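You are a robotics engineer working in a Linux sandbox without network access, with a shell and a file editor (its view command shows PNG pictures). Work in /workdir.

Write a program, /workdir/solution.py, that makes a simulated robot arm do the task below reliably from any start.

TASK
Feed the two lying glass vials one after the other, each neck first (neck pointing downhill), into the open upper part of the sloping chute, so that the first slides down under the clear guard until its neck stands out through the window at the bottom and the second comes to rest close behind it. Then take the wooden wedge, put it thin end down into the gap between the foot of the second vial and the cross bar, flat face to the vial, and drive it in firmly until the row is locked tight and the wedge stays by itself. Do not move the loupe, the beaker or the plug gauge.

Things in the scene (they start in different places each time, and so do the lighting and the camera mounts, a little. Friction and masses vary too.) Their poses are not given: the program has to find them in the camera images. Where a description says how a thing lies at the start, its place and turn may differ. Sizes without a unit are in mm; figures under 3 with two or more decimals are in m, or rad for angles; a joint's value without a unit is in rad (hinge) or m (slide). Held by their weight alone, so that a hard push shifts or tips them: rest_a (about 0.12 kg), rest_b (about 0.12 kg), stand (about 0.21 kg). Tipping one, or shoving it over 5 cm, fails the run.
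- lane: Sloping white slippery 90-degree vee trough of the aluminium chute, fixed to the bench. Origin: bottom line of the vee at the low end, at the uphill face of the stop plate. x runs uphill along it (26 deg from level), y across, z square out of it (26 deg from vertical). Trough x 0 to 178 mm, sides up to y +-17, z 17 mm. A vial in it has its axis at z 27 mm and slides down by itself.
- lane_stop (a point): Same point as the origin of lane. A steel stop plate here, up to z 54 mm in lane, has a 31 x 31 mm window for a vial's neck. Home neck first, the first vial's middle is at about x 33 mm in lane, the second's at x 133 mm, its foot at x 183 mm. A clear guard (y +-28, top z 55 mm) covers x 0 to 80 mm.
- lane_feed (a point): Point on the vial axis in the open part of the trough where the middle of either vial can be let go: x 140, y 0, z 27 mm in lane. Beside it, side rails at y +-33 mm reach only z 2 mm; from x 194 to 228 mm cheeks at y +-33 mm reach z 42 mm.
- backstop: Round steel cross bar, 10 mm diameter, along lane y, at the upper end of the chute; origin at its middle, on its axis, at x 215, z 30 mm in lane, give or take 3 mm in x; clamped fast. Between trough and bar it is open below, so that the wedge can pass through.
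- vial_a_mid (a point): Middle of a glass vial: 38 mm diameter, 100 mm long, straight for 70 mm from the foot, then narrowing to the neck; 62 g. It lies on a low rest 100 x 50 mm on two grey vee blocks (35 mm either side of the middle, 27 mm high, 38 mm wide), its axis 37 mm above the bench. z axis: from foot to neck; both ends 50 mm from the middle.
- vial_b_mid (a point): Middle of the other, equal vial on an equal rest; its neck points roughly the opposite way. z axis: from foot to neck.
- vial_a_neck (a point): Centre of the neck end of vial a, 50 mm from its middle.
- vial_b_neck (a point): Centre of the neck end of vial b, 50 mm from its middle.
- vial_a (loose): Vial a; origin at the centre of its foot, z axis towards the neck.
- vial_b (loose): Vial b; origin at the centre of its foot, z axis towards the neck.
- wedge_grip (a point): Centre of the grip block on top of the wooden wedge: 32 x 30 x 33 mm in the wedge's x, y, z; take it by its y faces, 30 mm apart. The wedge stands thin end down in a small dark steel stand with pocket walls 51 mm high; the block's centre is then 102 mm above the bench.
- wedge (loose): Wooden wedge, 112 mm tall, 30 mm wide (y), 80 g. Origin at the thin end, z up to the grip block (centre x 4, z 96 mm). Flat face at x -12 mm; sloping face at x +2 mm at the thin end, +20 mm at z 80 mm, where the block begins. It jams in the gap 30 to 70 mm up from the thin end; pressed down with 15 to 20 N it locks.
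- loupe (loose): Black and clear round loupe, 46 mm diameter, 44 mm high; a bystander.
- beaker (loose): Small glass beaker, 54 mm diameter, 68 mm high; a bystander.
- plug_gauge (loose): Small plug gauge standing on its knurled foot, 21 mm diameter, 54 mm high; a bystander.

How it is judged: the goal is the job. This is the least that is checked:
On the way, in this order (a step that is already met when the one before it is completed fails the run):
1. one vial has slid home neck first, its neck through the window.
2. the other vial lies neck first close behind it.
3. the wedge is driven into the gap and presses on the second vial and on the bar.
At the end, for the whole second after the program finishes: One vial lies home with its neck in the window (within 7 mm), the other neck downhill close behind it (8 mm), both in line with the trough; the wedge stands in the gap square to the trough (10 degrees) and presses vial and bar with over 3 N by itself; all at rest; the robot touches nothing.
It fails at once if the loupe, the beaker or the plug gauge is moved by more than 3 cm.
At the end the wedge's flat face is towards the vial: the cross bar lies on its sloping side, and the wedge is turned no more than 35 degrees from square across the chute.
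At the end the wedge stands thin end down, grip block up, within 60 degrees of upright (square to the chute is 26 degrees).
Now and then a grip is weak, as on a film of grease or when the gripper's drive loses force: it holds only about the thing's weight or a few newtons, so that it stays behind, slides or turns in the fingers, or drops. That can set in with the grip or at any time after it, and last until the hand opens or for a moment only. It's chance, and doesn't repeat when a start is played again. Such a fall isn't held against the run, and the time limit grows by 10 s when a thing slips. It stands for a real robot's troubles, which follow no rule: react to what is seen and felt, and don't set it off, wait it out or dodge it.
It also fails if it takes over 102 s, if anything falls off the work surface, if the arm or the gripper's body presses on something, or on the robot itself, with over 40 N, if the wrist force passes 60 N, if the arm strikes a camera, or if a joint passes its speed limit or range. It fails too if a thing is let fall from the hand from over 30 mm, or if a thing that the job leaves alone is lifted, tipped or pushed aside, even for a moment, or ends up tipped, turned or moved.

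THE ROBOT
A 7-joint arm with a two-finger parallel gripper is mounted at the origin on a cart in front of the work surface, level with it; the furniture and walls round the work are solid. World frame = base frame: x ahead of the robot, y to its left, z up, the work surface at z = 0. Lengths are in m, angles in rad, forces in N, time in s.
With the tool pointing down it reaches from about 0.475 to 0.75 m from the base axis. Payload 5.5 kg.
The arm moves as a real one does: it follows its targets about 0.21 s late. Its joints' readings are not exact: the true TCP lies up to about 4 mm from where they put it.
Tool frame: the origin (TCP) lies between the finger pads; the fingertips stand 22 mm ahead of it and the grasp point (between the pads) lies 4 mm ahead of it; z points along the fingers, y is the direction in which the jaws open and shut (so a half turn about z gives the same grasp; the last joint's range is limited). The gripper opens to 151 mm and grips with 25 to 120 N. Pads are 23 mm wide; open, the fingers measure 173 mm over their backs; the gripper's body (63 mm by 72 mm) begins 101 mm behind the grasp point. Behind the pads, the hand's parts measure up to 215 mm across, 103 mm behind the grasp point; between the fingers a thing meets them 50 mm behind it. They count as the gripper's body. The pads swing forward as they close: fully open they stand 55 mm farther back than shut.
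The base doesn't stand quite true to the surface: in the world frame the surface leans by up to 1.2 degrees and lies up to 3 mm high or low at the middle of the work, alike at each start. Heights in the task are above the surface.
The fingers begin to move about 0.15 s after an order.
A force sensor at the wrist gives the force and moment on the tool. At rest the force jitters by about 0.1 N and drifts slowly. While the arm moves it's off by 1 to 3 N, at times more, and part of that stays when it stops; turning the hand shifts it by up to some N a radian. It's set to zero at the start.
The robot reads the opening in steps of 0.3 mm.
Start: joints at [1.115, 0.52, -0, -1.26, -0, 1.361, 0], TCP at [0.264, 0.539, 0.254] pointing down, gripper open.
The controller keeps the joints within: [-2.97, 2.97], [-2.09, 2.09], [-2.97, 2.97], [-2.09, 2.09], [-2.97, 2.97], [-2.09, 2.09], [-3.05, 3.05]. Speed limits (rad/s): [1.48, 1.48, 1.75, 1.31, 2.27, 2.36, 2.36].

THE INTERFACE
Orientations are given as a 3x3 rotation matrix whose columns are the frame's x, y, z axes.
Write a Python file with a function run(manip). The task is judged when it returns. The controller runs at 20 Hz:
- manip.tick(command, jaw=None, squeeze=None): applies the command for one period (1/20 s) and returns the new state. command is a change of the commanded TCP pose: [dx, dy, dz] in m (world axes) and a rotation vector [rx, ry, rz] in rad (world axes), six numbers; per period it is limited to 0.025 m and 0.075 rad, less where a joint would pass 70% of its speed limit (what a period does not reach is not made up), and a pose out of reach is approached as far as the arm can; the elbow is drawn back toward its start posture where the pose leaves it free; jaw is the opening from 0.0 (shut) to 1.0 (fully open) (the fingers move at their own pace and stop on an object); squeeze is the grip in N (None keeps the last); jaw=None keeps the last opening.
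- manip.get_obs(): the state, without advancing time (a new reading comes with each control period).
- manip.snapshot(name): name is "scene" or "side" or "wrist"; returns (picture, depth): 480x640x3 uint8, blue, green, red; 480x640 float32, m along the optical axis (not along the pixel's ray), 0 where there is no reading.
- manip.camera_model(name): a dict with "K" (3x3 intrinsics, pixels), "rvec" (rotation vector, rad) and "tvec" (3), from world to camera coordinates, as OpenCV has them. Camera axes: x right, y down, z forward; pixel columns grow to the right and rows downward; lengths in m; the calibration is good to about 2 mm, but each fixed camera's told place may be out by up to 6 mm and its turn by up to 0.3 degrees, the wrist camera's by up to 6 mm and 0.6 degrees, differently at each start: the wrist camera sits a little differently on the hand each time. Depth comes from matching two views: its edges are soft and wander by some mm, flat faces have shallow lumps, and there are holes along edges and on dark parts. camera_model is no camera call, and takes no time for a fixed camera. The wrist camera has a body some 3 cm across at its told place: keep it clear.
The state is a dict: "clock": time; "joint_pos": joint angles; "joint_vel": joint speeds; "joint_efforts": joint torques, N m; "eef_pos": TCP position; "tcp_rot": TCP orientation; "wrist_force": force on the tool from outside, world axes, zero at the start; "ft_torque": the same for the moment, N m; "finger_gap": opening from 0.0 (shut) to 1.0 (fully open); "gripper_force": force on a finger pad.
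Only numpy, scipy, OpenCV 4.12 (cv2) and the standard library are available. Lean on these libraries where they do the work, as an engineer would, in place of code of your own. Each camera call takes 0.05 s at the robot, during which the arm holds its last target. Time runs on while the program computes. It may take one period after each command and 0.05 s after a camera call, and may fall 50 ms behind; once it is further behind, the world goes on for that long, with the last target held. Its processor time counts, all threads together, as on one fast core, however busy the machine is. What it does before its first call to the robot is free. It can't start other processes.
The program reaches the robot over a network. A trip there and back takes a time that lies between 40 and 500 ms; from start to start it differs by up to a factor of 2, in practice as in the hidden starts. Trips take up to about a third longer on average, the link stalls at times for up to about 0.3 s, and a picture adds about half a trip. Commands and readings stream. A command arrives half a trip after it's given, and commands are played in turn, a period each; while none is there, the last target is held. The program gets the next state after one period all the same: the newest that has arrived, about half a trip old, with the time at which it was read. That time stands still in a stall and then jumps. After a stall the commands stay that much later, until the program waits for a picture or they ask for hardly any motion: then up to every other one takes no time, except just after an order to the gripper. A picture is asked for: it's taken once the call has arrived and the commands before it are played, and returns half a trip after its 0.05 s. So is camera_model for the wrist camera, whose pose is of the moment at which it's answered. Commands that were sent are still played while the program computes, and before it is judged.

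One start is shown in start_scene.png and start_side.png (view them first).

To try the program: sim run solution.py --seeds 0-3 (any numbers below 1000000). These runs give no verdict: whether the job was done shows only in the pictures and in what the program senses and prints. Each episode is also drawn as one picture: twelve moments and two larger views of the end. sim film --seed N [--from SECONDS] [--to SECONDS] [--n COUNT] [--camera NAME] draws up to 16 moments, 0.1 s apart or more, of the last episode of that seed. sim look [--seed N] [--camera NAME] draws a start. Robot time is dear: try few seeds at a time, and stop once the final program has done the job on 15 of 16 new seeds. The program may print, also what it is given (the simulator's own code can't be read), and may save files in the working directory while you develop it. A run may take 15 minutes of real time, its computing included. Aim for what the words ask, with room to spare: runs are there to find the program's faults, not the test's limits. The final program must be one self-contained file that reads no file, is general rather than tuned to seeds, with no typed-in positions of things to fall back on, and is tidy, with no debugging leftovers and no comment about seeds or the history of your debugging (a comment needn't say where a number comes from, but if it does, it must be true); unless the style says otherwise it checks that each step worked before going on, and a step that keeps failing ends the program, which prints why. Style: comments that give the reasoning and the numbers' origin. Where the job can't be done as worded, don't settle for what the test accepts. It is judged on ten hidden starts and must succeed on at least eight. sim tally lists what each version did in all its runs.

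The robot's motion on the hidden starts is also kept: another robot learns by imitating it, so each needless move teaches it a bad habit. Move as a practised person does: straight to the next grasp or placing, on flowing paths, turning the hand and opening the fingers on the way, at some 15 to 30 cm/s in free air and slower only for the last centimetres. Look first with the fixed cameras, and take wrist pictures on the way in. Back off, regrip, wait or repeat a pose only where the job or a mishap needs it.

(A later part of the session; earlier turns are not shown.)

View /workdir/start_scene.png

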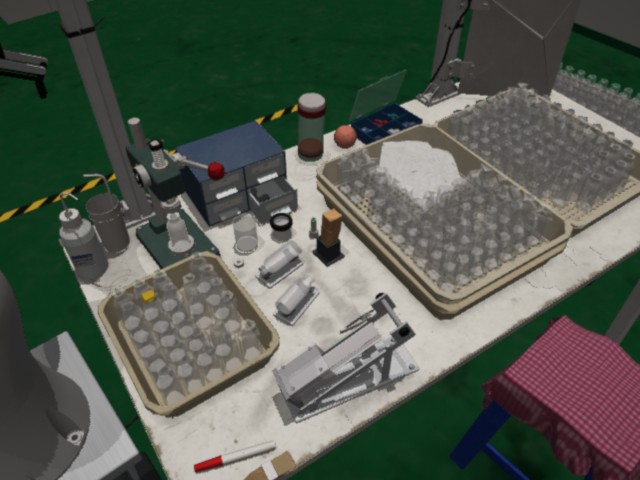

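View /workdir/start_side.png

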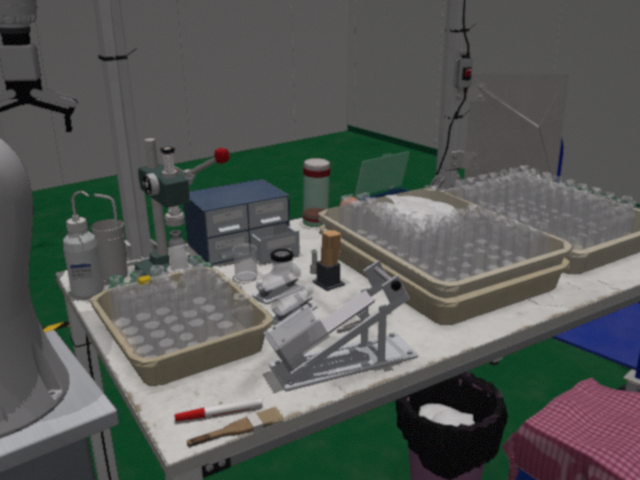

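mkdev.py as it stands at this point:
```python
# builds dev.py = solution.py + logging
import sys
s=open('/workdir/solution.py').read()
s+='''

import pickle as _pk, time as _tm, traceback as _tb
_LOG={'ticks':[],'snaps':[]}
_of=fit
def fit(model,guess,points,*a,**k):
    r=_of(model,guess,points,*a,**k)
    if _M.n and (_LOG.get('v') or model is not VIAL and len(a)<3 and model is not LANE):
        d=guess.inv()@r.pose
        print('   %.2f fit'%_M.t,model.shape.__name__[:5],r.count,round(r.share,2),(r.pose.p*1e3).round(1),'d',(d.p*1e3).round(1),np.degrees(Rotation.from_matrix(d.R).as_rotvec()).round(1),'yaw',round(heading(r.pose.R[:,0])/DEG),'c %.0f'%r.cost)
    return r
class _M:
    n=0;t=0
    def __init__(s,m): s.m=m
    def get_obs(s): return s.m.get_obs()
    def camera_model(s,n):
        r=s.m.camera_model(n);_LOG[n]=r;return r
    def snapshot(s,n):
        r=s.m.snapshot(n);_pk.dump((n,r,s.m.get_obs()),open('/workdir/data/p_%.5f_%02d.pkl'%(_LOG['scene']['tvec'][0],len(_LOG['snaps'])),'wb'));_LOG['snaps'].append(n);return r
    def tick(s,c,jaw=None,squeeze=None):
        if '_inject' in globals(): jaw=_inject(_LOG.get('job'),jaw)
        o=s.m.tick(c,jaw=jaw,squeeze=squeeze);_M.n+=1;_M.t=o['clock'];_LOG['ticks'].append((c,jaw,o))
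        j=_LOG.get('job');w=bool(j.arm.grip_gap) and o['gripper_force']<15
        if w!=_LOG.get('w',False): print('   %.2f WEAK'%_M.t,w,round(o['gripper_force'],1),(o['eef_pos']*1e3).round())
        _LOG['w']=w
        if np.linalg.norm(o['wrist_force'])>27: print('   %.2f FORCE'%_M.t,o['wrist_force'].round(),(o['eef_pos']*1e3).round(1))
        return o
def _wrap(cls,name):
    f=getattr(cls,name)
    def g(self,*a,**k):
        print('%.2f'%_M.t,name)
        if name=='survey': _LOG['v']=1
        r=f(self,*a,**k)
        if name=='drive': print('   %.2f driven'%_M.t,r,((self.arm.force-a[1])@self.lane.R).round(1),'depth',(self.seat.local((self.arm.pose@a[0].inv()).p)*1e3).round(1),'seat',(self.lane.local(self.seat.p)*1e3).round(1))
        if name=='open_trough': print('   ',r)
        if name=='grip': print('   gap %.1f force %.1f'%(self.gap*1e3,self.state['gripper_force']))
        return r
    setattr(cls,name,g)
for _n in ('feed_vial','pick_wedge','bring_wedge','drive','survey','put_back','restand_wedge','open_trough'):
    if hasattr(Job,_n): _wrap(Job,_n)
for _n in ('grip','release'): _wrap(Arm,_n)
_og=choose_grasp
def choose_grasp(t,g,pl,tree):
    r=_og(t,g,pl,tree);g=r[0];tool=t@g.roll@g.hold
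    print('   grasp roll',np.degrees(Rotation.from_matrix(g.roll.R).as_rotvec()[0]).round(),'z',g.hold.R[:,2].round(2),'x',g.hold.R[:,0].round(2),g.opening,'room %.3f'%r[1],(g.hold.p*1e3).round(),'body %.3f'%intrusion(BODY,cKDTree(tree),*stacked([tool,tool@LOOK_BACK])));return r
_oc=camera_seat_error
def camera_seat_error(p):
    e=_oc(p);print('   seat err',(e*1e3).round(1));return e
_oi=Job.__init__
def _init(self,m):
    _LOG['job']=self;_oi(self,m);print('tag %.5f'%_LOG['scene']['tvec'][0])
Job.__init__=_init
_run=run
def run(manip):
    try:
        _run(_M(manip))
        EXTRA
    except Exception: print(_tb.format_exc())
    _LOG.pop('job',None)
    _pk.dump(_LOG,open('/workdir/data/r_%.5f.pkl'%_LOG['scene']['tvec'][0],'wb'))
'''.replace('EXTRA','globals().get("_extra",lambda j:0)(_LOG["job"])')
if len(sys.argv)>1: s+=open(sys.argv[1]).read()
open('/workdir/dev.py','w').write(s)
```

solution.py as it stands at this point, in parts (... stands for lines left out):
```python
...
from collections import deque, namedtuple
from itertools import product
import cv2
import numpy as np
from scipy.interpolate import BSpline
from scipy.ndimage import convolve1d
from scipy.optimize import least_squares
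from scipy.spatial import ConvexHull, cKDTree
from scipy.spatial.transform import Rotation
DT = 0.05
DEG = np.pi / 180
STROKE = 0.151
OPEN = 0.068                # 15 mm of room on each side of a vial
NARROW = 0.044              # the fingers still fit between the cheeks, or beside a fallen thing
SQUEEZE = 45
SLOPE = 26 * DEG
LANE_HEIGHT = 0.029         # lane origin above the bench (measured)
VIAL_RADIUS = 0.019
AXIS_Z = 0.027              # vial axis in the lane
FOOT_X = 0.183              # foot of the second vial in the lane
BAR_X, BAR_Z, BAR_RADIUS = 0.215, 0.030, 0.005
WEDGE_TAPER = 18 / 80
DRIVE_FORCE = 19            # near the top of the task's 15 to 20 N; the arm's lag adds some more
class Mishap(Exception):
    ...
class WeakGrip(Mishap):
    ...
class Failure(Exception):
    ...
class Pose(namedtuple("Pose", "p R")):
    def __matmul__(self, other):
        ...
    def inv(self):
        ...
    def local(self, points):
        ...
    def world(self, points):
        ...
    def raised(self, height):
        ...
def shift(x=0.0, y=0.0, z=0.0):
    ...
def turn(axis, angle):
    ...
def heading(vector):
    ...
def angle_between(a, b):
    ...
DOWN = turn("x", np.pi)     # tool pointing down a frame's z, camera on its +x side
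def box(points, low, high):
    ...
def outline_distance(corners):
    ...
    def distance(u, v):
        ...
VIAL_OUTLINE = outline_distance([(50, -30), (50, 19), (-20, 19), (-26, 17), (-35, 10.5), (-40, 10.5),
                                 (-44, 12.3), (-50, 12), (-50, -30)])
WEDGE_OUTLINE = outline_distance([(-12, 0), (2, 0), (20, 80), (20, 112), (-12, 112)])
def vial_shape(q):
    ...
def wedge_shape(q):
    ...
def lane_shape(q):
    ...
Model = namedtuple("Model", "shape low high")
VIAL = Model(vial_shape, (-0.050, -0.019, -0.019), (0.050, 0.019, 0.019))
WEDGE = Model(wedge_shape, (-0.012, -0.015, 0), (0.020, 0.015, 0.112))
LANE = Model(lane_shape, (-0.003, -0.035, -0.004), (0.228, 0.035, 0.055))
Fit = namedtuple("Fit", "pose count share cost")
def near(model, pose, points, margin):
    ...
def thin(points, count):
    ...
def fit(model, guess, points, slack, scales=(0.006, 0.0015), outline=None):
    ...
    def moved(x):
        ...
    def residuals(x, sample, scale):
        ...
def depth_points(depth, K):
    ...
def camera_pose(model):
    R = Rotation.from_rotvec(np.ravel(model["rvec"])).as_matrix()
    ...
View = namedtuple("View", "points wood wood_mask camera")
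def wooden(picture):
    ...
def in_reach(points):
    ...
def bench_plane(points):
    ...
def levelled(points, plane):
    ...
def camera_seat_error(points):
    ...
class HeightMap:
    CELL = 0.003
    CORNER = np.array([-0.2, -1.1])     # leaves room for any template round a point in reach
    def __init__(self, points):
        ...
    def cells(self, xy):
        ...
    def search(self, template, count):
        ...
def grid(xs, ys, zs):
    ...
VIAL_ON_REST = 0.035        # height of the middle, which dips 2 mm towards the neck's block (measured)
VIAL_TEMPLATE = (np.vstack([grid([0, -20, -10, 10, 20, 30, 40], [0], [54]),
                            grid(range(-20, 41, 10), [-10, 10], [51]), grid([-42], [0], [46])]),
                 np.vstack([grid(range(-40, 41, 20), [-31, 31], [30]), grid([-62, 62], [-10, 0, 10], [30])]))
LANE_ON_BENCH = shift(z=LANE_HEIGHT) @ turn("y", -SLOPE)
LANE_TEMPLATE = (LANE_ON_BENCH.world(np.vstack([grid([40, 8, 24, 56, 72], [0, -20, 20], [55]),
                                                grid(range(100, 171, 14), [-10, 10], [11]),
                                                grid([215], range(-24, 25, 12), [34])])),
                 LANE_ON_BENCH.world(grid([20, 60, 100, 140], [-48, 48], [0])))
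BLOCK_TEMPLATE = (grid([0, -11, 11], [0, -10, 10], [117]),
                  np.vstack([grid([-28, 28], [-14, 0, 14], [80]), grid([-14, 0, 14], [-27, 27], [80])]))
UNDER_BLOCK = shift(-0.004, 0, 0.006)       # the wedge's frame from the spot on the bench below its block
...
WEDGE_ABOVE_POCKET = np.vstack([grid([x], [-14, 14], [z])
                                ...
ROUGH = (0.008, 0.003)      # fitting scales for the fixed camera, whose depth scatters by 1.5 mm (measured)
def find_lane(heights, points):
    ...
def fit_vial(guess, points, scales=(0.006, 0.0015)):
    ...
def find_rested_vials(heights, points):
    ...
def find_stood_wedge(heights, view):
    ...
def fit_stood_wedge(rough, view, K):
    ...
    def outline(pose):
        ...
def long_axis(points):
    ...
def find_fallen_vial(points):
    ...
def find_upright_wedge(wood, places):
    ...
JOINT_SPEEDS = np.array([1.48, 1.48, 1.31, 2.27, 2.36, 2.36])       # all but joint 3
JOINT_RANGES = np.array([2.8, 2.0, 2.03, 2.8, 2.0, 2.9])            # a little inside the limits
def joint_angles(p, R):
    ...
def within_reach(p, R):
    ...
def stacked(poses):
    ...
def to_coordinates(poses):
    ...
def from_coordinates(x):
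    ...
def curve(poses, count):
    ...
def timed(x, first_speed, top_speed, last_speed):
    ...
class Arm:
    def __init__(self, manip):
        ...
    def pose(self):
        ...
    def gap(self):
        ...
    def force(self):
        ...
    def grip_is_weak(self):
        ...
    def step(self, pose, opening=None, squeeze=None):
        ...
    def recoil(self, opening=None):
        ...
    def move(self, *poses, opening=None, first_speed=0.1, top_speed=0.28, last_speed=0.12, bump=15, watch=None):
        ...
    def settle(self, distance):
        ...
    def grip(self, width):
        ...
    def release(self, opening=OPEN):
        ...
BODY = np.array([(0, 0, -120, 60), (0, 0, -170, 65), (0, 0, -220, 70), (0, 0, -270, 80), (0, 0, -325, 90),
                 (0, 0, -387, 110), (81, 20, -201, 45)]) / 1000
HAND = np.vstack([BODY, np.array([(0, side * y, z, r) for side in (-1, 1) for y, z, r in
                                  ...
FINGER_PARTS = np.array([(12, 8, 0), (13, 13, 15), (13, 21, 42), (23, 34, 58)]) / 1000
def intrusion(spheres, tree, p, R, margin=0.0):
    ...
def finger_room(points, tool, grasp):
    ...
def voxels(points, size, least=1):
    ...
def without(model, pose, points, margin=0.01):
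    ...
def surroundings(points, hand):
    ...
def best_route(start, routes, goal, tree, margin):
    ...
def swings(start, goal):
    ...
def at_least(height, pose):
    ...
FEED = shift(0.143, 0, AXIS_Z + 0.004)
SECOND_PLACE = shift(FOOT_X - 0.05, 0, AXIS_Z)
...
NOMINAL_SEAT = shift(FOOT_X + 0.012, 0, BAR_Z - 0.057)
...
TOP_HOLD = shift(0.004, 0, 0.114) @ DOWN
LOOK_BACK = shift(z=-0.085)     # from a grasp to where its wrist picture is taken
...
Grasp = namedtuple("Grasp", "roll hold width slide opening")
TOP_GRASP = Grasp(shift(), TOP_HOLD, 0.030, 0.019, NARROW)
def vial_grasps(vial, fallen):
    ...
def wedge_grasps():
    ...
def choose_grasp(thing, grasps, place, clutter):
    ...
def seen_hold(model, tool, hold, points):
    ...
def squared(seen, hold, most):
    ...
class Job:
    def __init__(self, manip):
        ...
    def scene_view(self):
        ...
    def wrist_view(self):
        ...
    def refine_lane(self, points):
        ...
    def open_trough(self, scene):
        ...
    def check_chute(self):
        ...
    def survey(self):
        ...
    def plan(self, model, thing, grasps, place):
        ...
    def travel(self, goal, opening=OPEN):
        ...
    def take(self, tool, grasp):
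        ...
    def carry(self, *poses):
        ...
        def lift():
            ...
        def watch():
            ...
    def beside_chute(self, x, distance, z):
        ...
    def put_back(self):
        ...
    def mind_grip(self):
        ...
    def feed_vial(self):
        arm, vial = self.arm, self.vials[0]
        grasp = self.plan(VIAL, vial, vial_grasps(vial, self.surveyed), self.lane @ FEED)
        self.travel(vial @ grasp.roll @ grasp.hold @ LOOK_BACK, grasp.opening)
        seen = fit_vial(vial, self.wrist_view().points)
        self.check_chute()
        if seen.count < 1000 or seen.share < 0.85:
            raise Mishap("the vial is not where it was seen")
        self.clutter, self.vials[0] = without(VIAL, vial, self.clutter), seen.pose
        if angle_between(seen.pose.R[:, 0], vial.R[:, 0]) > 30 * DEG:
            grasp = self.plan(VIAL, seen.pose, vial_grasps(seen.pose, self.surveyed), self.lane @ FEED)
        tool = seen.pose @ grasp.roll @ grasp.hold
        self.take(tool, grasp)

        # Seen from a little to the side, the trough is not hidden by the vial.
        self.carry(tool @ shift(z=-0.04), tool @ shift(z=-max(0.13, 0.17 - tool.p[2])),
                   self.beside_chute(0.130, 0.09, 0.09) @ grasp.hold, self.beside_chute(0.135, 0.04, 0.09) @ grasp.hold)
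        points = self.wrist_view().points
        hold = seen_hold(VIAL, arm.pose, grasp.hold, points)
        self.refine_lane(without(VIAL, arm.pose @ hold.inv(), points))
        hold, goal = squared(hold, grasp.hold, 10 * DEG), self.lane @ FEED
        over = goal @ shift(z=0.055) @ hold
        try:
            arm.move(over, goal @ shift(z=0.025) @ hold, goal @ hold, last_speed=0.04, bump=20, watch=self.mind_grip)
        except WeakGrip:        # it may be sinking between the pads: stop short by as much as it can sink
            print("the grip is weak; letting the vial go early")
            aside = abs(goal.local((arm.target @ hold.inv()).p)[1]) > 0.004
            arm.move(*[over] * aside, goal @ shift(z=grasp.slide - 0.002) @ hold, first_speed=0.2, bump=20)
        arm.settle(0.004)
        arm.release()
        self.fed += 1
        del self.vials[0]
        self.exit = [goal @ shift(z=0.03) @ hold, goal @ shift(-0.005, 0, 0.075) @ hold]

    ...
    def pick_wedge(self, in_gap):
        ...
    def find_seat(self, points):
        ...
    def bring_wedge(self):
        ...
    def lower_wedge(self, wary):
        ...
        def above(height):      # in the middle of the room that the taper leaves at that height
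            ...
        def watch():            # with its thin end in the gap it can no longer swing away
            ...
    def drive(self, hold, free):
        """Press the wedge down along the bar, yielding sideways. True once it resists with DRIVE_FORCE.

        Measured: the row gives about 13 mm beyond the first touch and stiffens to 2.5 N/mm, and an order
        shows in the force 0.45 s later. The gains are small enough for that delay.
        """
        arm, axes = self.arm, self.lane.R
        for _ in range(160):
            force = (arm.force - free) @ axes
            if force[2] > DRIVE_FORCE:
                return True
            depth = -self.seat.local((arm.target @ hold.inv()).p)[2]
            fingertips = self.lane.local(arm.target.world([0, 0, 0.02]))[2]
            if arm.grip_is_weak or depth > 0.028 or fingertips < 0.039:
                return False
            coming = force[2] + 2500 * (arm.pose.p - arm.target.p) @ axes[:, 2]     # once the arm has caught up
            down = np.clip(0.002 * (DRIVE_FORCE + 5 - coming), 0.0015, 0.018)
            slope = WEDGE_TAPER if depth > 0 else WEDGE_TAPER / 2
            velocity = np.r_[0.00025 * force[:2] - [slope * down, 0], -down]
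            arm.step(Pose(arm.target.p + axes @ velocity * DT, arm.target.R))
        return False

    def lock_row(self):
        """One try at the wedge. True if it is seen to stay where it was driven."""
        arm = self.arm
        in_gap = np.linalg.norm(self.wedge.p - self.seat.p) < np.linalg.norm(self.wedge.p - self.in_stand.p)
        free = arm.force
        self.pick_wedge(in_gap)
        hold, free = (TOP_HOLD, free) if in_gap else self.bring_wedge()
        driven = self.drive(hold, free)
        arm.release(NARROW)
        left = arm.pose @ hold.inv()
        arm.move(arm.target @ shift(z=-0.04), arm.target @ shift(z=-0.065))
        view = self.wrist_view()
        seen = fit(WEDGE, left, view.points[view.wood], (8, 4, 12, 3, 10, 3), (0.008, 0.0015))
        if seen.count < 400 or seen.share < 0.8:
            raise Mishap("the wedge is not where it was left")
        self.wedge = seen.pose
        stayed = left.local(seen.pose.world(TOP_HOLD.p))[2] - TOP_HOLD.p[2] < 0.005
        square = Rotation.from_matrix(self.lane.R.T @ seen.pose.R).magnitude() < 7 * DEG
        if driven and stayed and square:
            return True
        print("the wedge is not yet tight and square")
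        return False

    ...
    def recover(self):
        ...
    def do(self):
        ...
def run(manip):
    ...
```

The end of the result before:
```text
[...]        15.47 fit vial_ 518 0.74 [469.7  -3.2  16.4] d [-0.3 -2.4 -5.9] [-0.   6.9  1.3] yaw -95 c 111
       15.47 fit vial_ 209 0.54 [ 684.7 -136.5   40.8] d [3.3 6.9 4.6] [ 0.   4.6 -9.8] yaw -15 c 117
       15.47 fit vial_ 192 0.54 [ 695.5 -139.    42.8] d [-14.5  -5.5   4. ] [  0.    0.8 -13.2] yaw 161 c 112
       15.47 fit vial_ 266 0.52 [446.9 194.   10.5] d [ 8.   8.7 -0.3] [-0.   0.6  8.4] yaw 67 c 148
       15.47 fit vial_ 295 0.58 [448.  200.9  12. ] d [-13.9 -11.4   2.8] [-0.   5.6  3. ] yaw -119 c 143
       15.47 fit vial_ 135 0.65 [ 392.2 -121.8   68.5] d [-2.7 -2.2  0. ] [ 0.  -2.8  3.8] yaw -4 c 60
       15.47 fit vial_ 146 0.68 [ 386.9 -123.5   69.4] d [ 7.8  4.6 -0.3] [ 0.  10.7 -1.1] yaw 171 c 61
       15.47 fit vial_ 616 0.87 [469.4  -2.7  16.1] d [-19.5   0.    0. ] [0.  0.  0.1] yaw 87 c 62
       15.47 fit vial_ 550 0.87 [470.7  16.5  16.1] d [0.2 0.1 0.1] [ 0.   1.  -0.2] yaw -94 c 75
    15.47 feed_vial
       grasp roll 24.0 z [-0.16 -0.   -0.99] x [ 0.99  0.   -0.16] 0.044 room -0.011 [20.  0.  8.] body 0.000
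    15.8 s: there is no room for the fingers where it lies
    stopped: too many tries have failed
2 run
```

```bash
cd /workdir && python3 - <<'E'
s=open('solution.py').read()
def rep(a,b):
    global s
    assert s.count(a)==1,a
    s=s.replace(a,b)
rep("""            aside = abs(goal.local((arm.target @ hold.inv()).p)[1]) > 0.004
            arm.move(*[over] * aside, goal @ shift(z=grasp.slide - 0.002) @ hold, first_speed=0.2, bump=20)
""","""            corners = [over] if abs(goal.local((arm.target @ hold.inv()).p)[1]) > 0.004 else []
            arm.move(*corners, goal @ shift(z=grasp.slide - 0.002) @ hold, first_speed=0.2, bump=20)
""")
open('solution.py','w').write(s)
m=open('mkdev.py').read()
m=m.replace("o=s.m.tick(c,jaw=jaw,squeeze=squeeze);","o=s.m.tick(c,jaw=jaw,squeeze=squeeze);o=globals().get('_fake',lambda j,o:o)(_LOG.get('job'),o);")
open('mkdev.py','w').write(m)
E
cat > fake.py <<'E'

_F={'g':0,'was':False,'on':False}
def _fake(j,o):
    h=bool(j.arm.grip_gap)
    if h and not _F['was']: _F['g']+=1
    _F['was']=h
    if not h: _F['on']=False;return o
    when=PLAN.get(_F['g'])
    lift=np.linalg.norm(o['eef_pos']-j.picked_at.p);q=j.lane.local(o['eef_pos'])
    if (when=='start' or when=='lift' and lift>0.008 or when=='carry' and lift>0.12 or when=='vdesc' and abs(q[1])<0.01 and q[2]<0.08
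        or when=='wdesc' and abs(q[1])<0.02 or when=='drive' and np.linalg.norm(o['wrist_force'])>9): _F['on']=True
    if _F['on']: o=dict(o);o['gripper_force']=4.0
    return o
E
(cat fake.py; echo "PLAN={1:'vdesc',2:'lift',3:'carry',4:'wdesc'}") > fa.py
(cat fake.py; echo "PLAN={1:'start',4:'lift',5:'drive'}") > fb.py
python3 mkdev.py fa.py && sim run dev.py --seeds 30 2>&1 | grep -v 'drawn\|grasp roll\|seat err'
python3 mkdev.py fb.py && sim run dev.py --seeds 31 2>&1 | grep -v 'drawn\|grasp roll\|seat err'
```

```text
seed 30: ran (42.09 s, 0.88 s of it while the program computed)
  peaks (forces smoothed over 0.04 s; joint_speed as a share of its limit): {'wrist_N': 23.98, 'joint_speed': 0.62}
  printed:
    tag -0.53000
    0.00 feed_vial
    5.69 grip
       gap 35.6 force 45.0
       9.23 WEAK True 4.0 [ 498. -277.  160.]
    the grip is weak; letting the vial go early
    9.63 release
       9.68 WEAK False 45.7 [ 511. -286.  134.]
    9.97 feed_vial
    11.78 open_trough
        free
    13.47 grip
       gap 35.3 force 45.7
       14.62 WEAK True 4.0 [535. -38.  52.]
    the grip is weak; letting the vial go early
    18.93 release
       18.98 WEAK False 45.6 [ 505. -287.  138.]
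    19.43 pick_wedge
    22.63 open_trough
        second vial
    24.77 grip
       gap 27.8 force 44.9
    25.27 bring_wedge
       26.47 WEAK True 4.0 [666. -29. 240.]
       27.98 fit wedge 1761 1.0 [ 533.  -245.8  164.9] d [ 0.4 -0.2 -0.9] [-0.2 -0.3  0.1] yaw -7 c 27
    31.12 drive
       31.12 driven False [0.5 1.6 0.1] depth [ 1.3  0.  21.2] seat [196.7   0.2 -33.9]
    31.12 release
       31.17 WEAK False 45.3 [ 532. -289.  208.]
       32.42 fit wedge 1070 1.0 [ 589.6 -299.    85.5] d [  3.3  -2.9 -13.5] [-1.3 -3.9 -0.3] yaw -8 c 32
    the wedge is not yet tight and square
    32.42 pick_wedge
       32.42 fit wedge 1110 1.0 [ 589.5 -300.6   84.9] d [-0.2 -1.6 -0.6] [-0.4  0.1 -0.3] yaw -8 c 31
    34.13 grip
       gap 27.8 force 46.6
    34.62 drive
       34.67 WEAK True 4.0 [ 537. -290.  186.]
       34.67 driven False [-0.9  0.3  0.2] depth [ 3.4 -4.4 -1.5] seat [196.7   0.2 -33.9]
    34.67 release
       34.73 WEAK False 46.6 [ 537. -290.  186.]
       35.93 fit wedge 1108 1.0 [ 589.6 -294.5   84.8] d [-0.6  6.1  1. ] [ 1.9 -0.   0.5] yaw -8 c 32
    the wedge is not yet tight and square
    35.93 pick_wedge
       35.93 fit wedge 1051 1.0 [ 590.8 -294.6   84.2] d [ 0.7  0.  -1.1] [-0.1 -0.5  0.1] yaw -7 c 33
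    37.49 grip
       gap 27.8 force 46.4
    37.99 drive
       38.85 driven True [-0.9  0.4 19.6] depth [ 2.4  1.3 -9.6] seat [196.7   0.2 -33.9]
    38.85 release
       40.35 fit wedge 1120 1.0 [ 591.1 -300.    75.8] d [-1.1 -4.8  0.8] [-3.2  0.7  0.4] yaw -7 c 37
    done: the row is locked
1 run
seed 31: ran (41.14 s, 0.97 s of it while the program computed)
  peaks (forces smoothed over 0.04 s; joint_speed as a share of its limit): {'wrist_N': 25.66, 'joint_speed': 0.62}
  printed:
    tag -0.51742
    0.00 feed_vial
    5.72 grip
       gap 35.3 force 45.0
       6.31 WEAK True 4.0 [ 538. -108.   41.]
    the grip is weak; gripping again
    6.31 release
       6.37 WEAK False 45.0 [ 538. -108.   41.]
    6.96 grip
       gap 35.3 force 44.6
    12.33 release
    12.75 feed_vial
    15.75 open_trough
        free
    17.26 grip
       gap 35.6 force 45.1
    21.17 release
    21.46 pick_wedge
    23.26 open_trough
        second vial
    24.97 grip
       gap 27.8 force 44.8
    25.38 bring_wedge
       25.87 WEAK True 4.0 [687. -36. 128.]
       27.93 fit wedge 1718 1.0 [ 564.  -280.6  166.3] d [-0.   0.3  0.9] [0.3 0.2 0. ] yaw -9 c 29
    31.09 drive
       31.09 driven False [-0.2  1.2  0.1] depth [ 0.9  0.  18.1] seat [196.6  -0.5 -32.5]
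    31.09 release
       31.14 WEAK False 45.1 [ 561. -328.  203.]
       32.44 fit wedge 1048 1.0 [ 614.7 -329.8   86.1] d [  0.2   6.2 -11.3] [ 5.4 -1.1 -1.5] yaw -12 c 35
    the wedge is not yet tight and square
    32.44 pick_wedge
       32.44 fit wedge 1002 1.0 [ 615.3 -329.7   85.8] d [ 0.4  0.2 -0.5] [ 0.1 -0.2 -0.1] yaw -12 c 36
    33.98 grip
       gap 27.8 force 46.8
    34.38 drive
       34.93 WEAK True 4.0 [ 566. -333.  183.]
       34.93 driven False [-1.6 -0.7  7.3] depth [-0.   6.2 -4.3] seat [196.6  -0.5 -32.5]
    34.93 release
       34.98 WEAK False 47.8 [ 566. -334.  183.]
       36.08 fit wedge 1126 1.0 [ 616.2 -330.2   78.2] d [-0.6 -0.1  1.3] [-0.3  0.4 -0.3] yaw -12 c 33
    the wedge is not yet tight and square
    36.08 pick_wedge
       36.08 fit wedge 1102 1.0 [ 617.4 -331.5   77.6] d [ 1.  -1.2 -1.1] [-0.8 -0.6  0.5] yaw -12 c 32
    37.56 grip
       gap 27.8 force 46.1
    37.95 drive
       38.41 driven True [-3.3 -1.1 21. ] depth [ -1.1   4.5 -10.7] seat [196.6  -0.5 -32.5]
    38.41 release
       39.56 fit wedge 1127 1.0 [ 616.2 -332.    73.9] d [-1.4 -0.4  2.2] [-0.7  1.1 -0.8] yaw -12 c 32
    done: the row is locked
1 run
```

```bash
cd /workdir && python3 - <<'E'
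s=open('solution.py').read()
def rep(a,b):
    global s
    assert s.count(a)==1,a
    s=s.replace(a,b)
rep("""            if arm.grip_is_weak or depth > 0.028 or fingertips < 0.039:
""","""            # A weak grip cannot drive it, but can still set it down in the gap.
            if (arm.grip_is_weak and depth > 0) or depth > 0.028 or fingertips < 0.039:
""")
rep("""    def lock_row(self):
""","""    def wedge_skew(self):
        return Rotation.from_matrix(self.lane.R.T @ self.wedge.R).magnitude()

    def lock_row(self):
""")
rep("""        hold, free = (TOP_HOLD, free) if in_gap else self.bring_wedge()
""","""        hold, free = (TOP_HOLD, free) if in_gap else self.bring_wedge()
        if in_gap and self.wedge_skew() > 4 * DEG:      # ease it out until it is loose, and square it
            arm.move(self.seat @ shift(z=0.008) @ hold, top_speed=0.03, bump=30)
""")
rep("""        square = Rotation.from_matrix(self.lane.R.T @ seen.pose.R).magnitude() < 7 * DEG
        if driven and stayed and square:
""","""        if driven and stayed and self.wedge_skew() < 7 * DEG:
""")
open('solution.py','w').write(s)
E
(cat fake.py; echo "PLAN={3:'wdesc'}
_ws=Job.wedge_skew
def _skew(s):
    a=_ws(s);print('   skew',round(a/DEG,1));return a+(5*DEG if not s.arm.grip_gap is None else 0)
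Job.wedge_skew=_skew") > fa.py
python3 mkdev.py fa.py && sim run dev.py --seeds 32 2>&1 | grep -v 'grasp roll\|seat err'
```

```text
seed 32: ran (41.91 s, 1.18 s of it while the program computed)
  peaks (forces smoothed over 0.04 s; joint_speed as a share of its limit): {'wrist_N': 21.24, 'joint_speed': 0.62}
  printed:
    tag -0.53005
    0.00 feed_vial
    6.13 grip
       gap 35.6 force 45.0
    10.24 release
    10.59 feed_vial
    12.49 open_trough
        free
    13.98 grip
       gap 35.3 force 45.9
    19.66 release
    20.01 pick_wedge
    23.10 open_trough
        second vial
    25.20 grip
       gap 27.8 force 44.9
    25.66 bring_wedge
       28.50 fit wedge 1776 1.0 [ 524.3 -245.1  166.2] d [ 1.5  0.1 -0.4] [ 0.1 -0.7  0. ] yaw -12 c 30
       29.57 WEAK True 4.0 [ 486. -264.  267.]
    the grip is weak; looking again how the wedge hangs
       30.58 fit wedge 1776 1.0 [ 527.6 -290.5  172.5] d [ 0.1 -0.  -0.4] [-0.   0.1 -0. ] yaw -13 c 29
    33.03 drive
       33.73 driven False [ 3.1  0.1 -0.2] depth [ 0.1 -0.2  4.9] seat [197.   -0.5 -31.9]
    33.73 release
       33.78 WEAK False 45.3 [ 520. -289.  194.]
       34.93 fit wedge 1186 0.99 [ 574.  -294.3   88.1] d [ 5.6  6.3 -0.1] [ 3.7 -4.2  0.1] yaw -13 c 30
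    the wedge is not yet tight and square
    34.93 pick_wedge
       34.93 fit wedge 1219 1.0 [ 573.1 -294.3   86.9] d [-1.4 -0.2 -0.6] [-0.2  0.6  0.8] yaw -12 c 28
    36.37 grip
       gap 27.8 force 46.6
       skew 5.0
    37.47 drive
       39.11 driven True [-0.8 -0.2 19. ] depth [ -2.1  -0.4 -10.9] seat [197.   -0.5 -31.9]
    39.11 release
       40.37 fit wedge 1175 1.0 [ 573.3 -297.4   76.2] d [2.8 3.  1.5] [ 2.5 -1.6 -0.2] yaw -13 c 33
       skew 2.9
    done: the row is locked
seed 32 drawn, picture: /workdir/pics/film_57_32.png
1 run
```

View /workdir/pics/film_57_32.png

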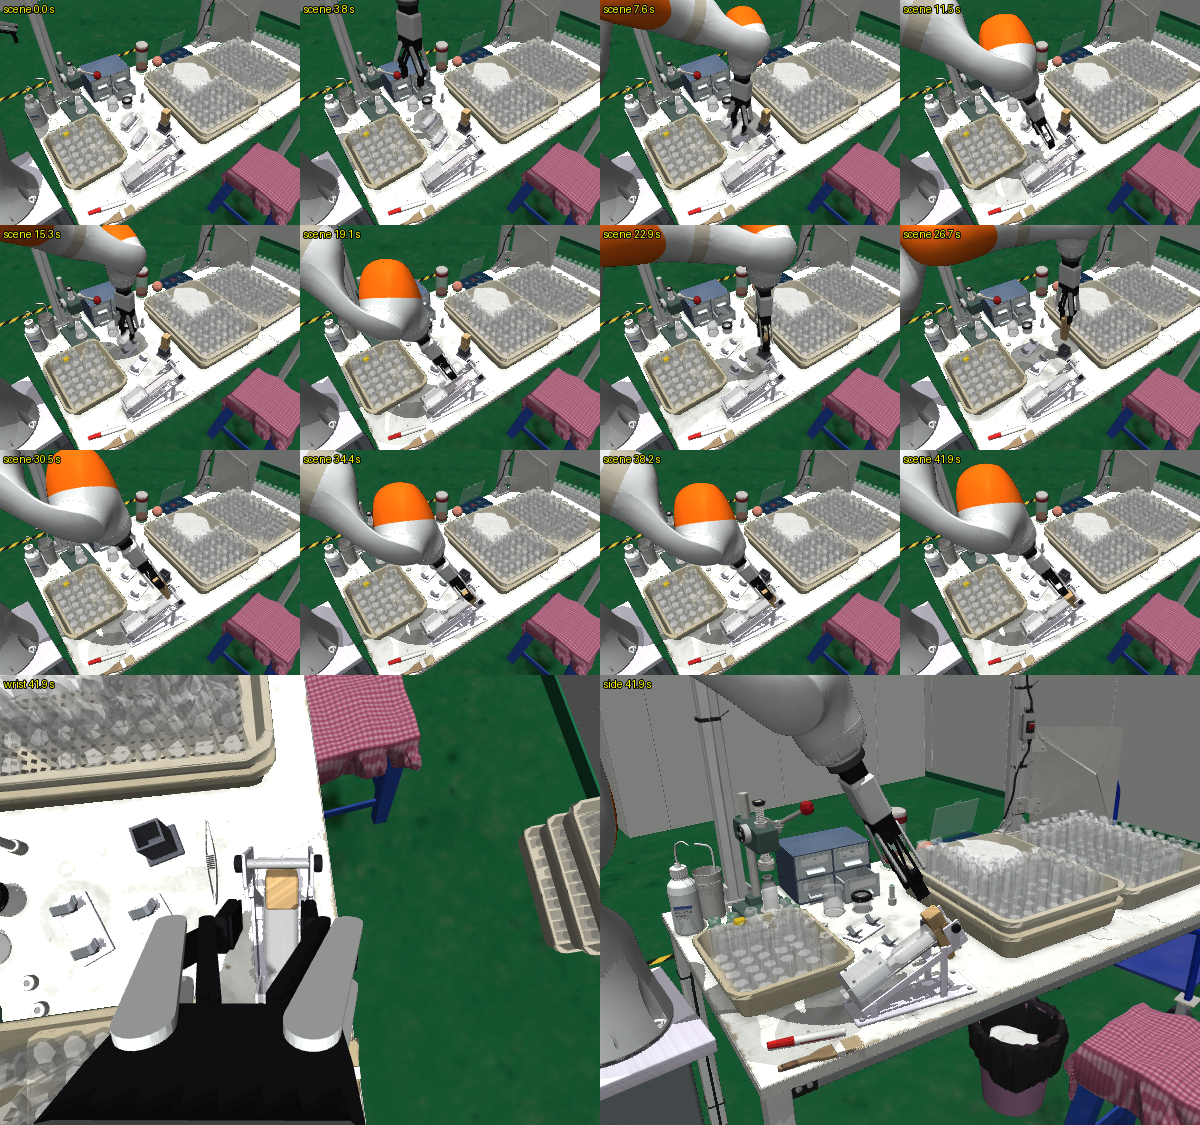

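```bash
cd /workdir && awk 'length>120' solution.py; md5sum solution.py; sim run solution.py --seeds 100-107 2>&1
```

```text
916b1bb69dfa66daddf07e214dbaf2a3  solution.py
seed 100: stopped at 40.48 s: the force at the wrist passed 60 N (40.48 s, 1.09 s of it while the program computed)
  peaks (forces smoothed over 0.04 s; joint_speed as a share of its limit): {'wrist_N': 60.8, 'joint_speed': 0.62}
  printed:
    the wedge is not yet tight and square
    the wedge is not yet tight and square
    38.0 s: the hand ran into something
seed 101: ran (34.63 s, 1.05 s of it while the program computed)
  peaks (forces smoothed over 0.04 s; joint_speed as a share of its limit): {'wrist_N': 20.03, 'joint_speed': 0.62}
  printed:
    done: the row is locked
seed 102: ran (34.82 s, 1.13 s of it while the program computed)
  peaks (forces smoothed over 0.04 s; joint_speed as a share of its limit): {'wrist_N': 20.2, 'joint_speed': 0.61}
  printed:
    done: the row is locked
seed 103: ran (36.8 s, 1.32 s of it while the program computed)
  peaks (forces smoothed over 0.04 s; joint_speed as a share of its limit): {'wrist_N': 22.9, 'joint_speed': 0.62}
  printed:
    done: the row is locked
seed 104: ran (32.27 s, 1.23 s of it while the program computed)
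  peaks (forces smoothed over 0.04 s; joint_speed as a share of its limit): {'wrist_N': 21.44, 'joint_speed': 0.62}
  printed:
    done: the row is locked
seed 105: ran (34.71 s, 1.05 s of it while the program computed)
  peaks (forces smoothed over 0.04 s; joint_speed as a share of its limit): {'wrist_N': 21.07, 'joint_speed': 0.62}
  printed:
    the grip is weak; gripping again
    done: the row is locked
seed 106: stopped at 39.10 s: the force at the wrist passed 60 N (39.1 s, 1.02 s of it while the program computed)
  peaks (forces smoothed over 0.04 s; joint_speed as a share of its limit): {'wrist_N': 60.05, 'joint_speed': 0.62}
  printed:
    the grip is weak; gripping again
    the wedge is not yet tight and square
seed 107: ran (34.44 s, 1.01 s of it while the program computed)
  peaks (forces smoothed over 0.04 s; joint_speed as a share of its limit): {'wrist_N': 20.27, 'joint_speed': 0.62}
  printed:
    done: the row is locked
seed 100 drawn, picture: /workdir/pics/film_65_100.png
seed 101 drawn, picture: /workdir/pics/film_65_101.png
seed 102 drawn, picture: /workdir/pics/film_65_102.png
seed 103 drawn, picture: /workdir/pics/film_65_103.png
seed 104 drawn, picture: /workdir/pics/film_65_104.png
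seed 105 drawn, picture: /workdir/pics/film_65_105.png
seed 106 drawn, picture: /workdir/pics/film_65_106.png
seed 107 drawn, picture: /workdir/pics/film_65_107.png
8 run
```

```bash
cd /workdir && sim film --seed 100 --from 27 --to 40.5 --n 16 --camera side; sim film --seed 106 --from 28 --to 39.1 --n 16 --camera side; sim film --seed 100 --from 27 --to 40.5 --n 16 --camera wrist; sim film --seed 106 --from 28 --to 39.1 --n 16 --camera wrist
```

```text
picture: /workdir/pics/part_5_100.png
picture: /workdir/pics/part_6_106.png
picture: /workdir/pics/part_7_100.png
picture: /workdir/pics/part_8_106.png
```

View /workdir/pics/part_5_100.png

View /workdir/pics/part_7_100.png

View /workdir/pics/part_6_106.png

View /workdir/pics/part_8_106.png

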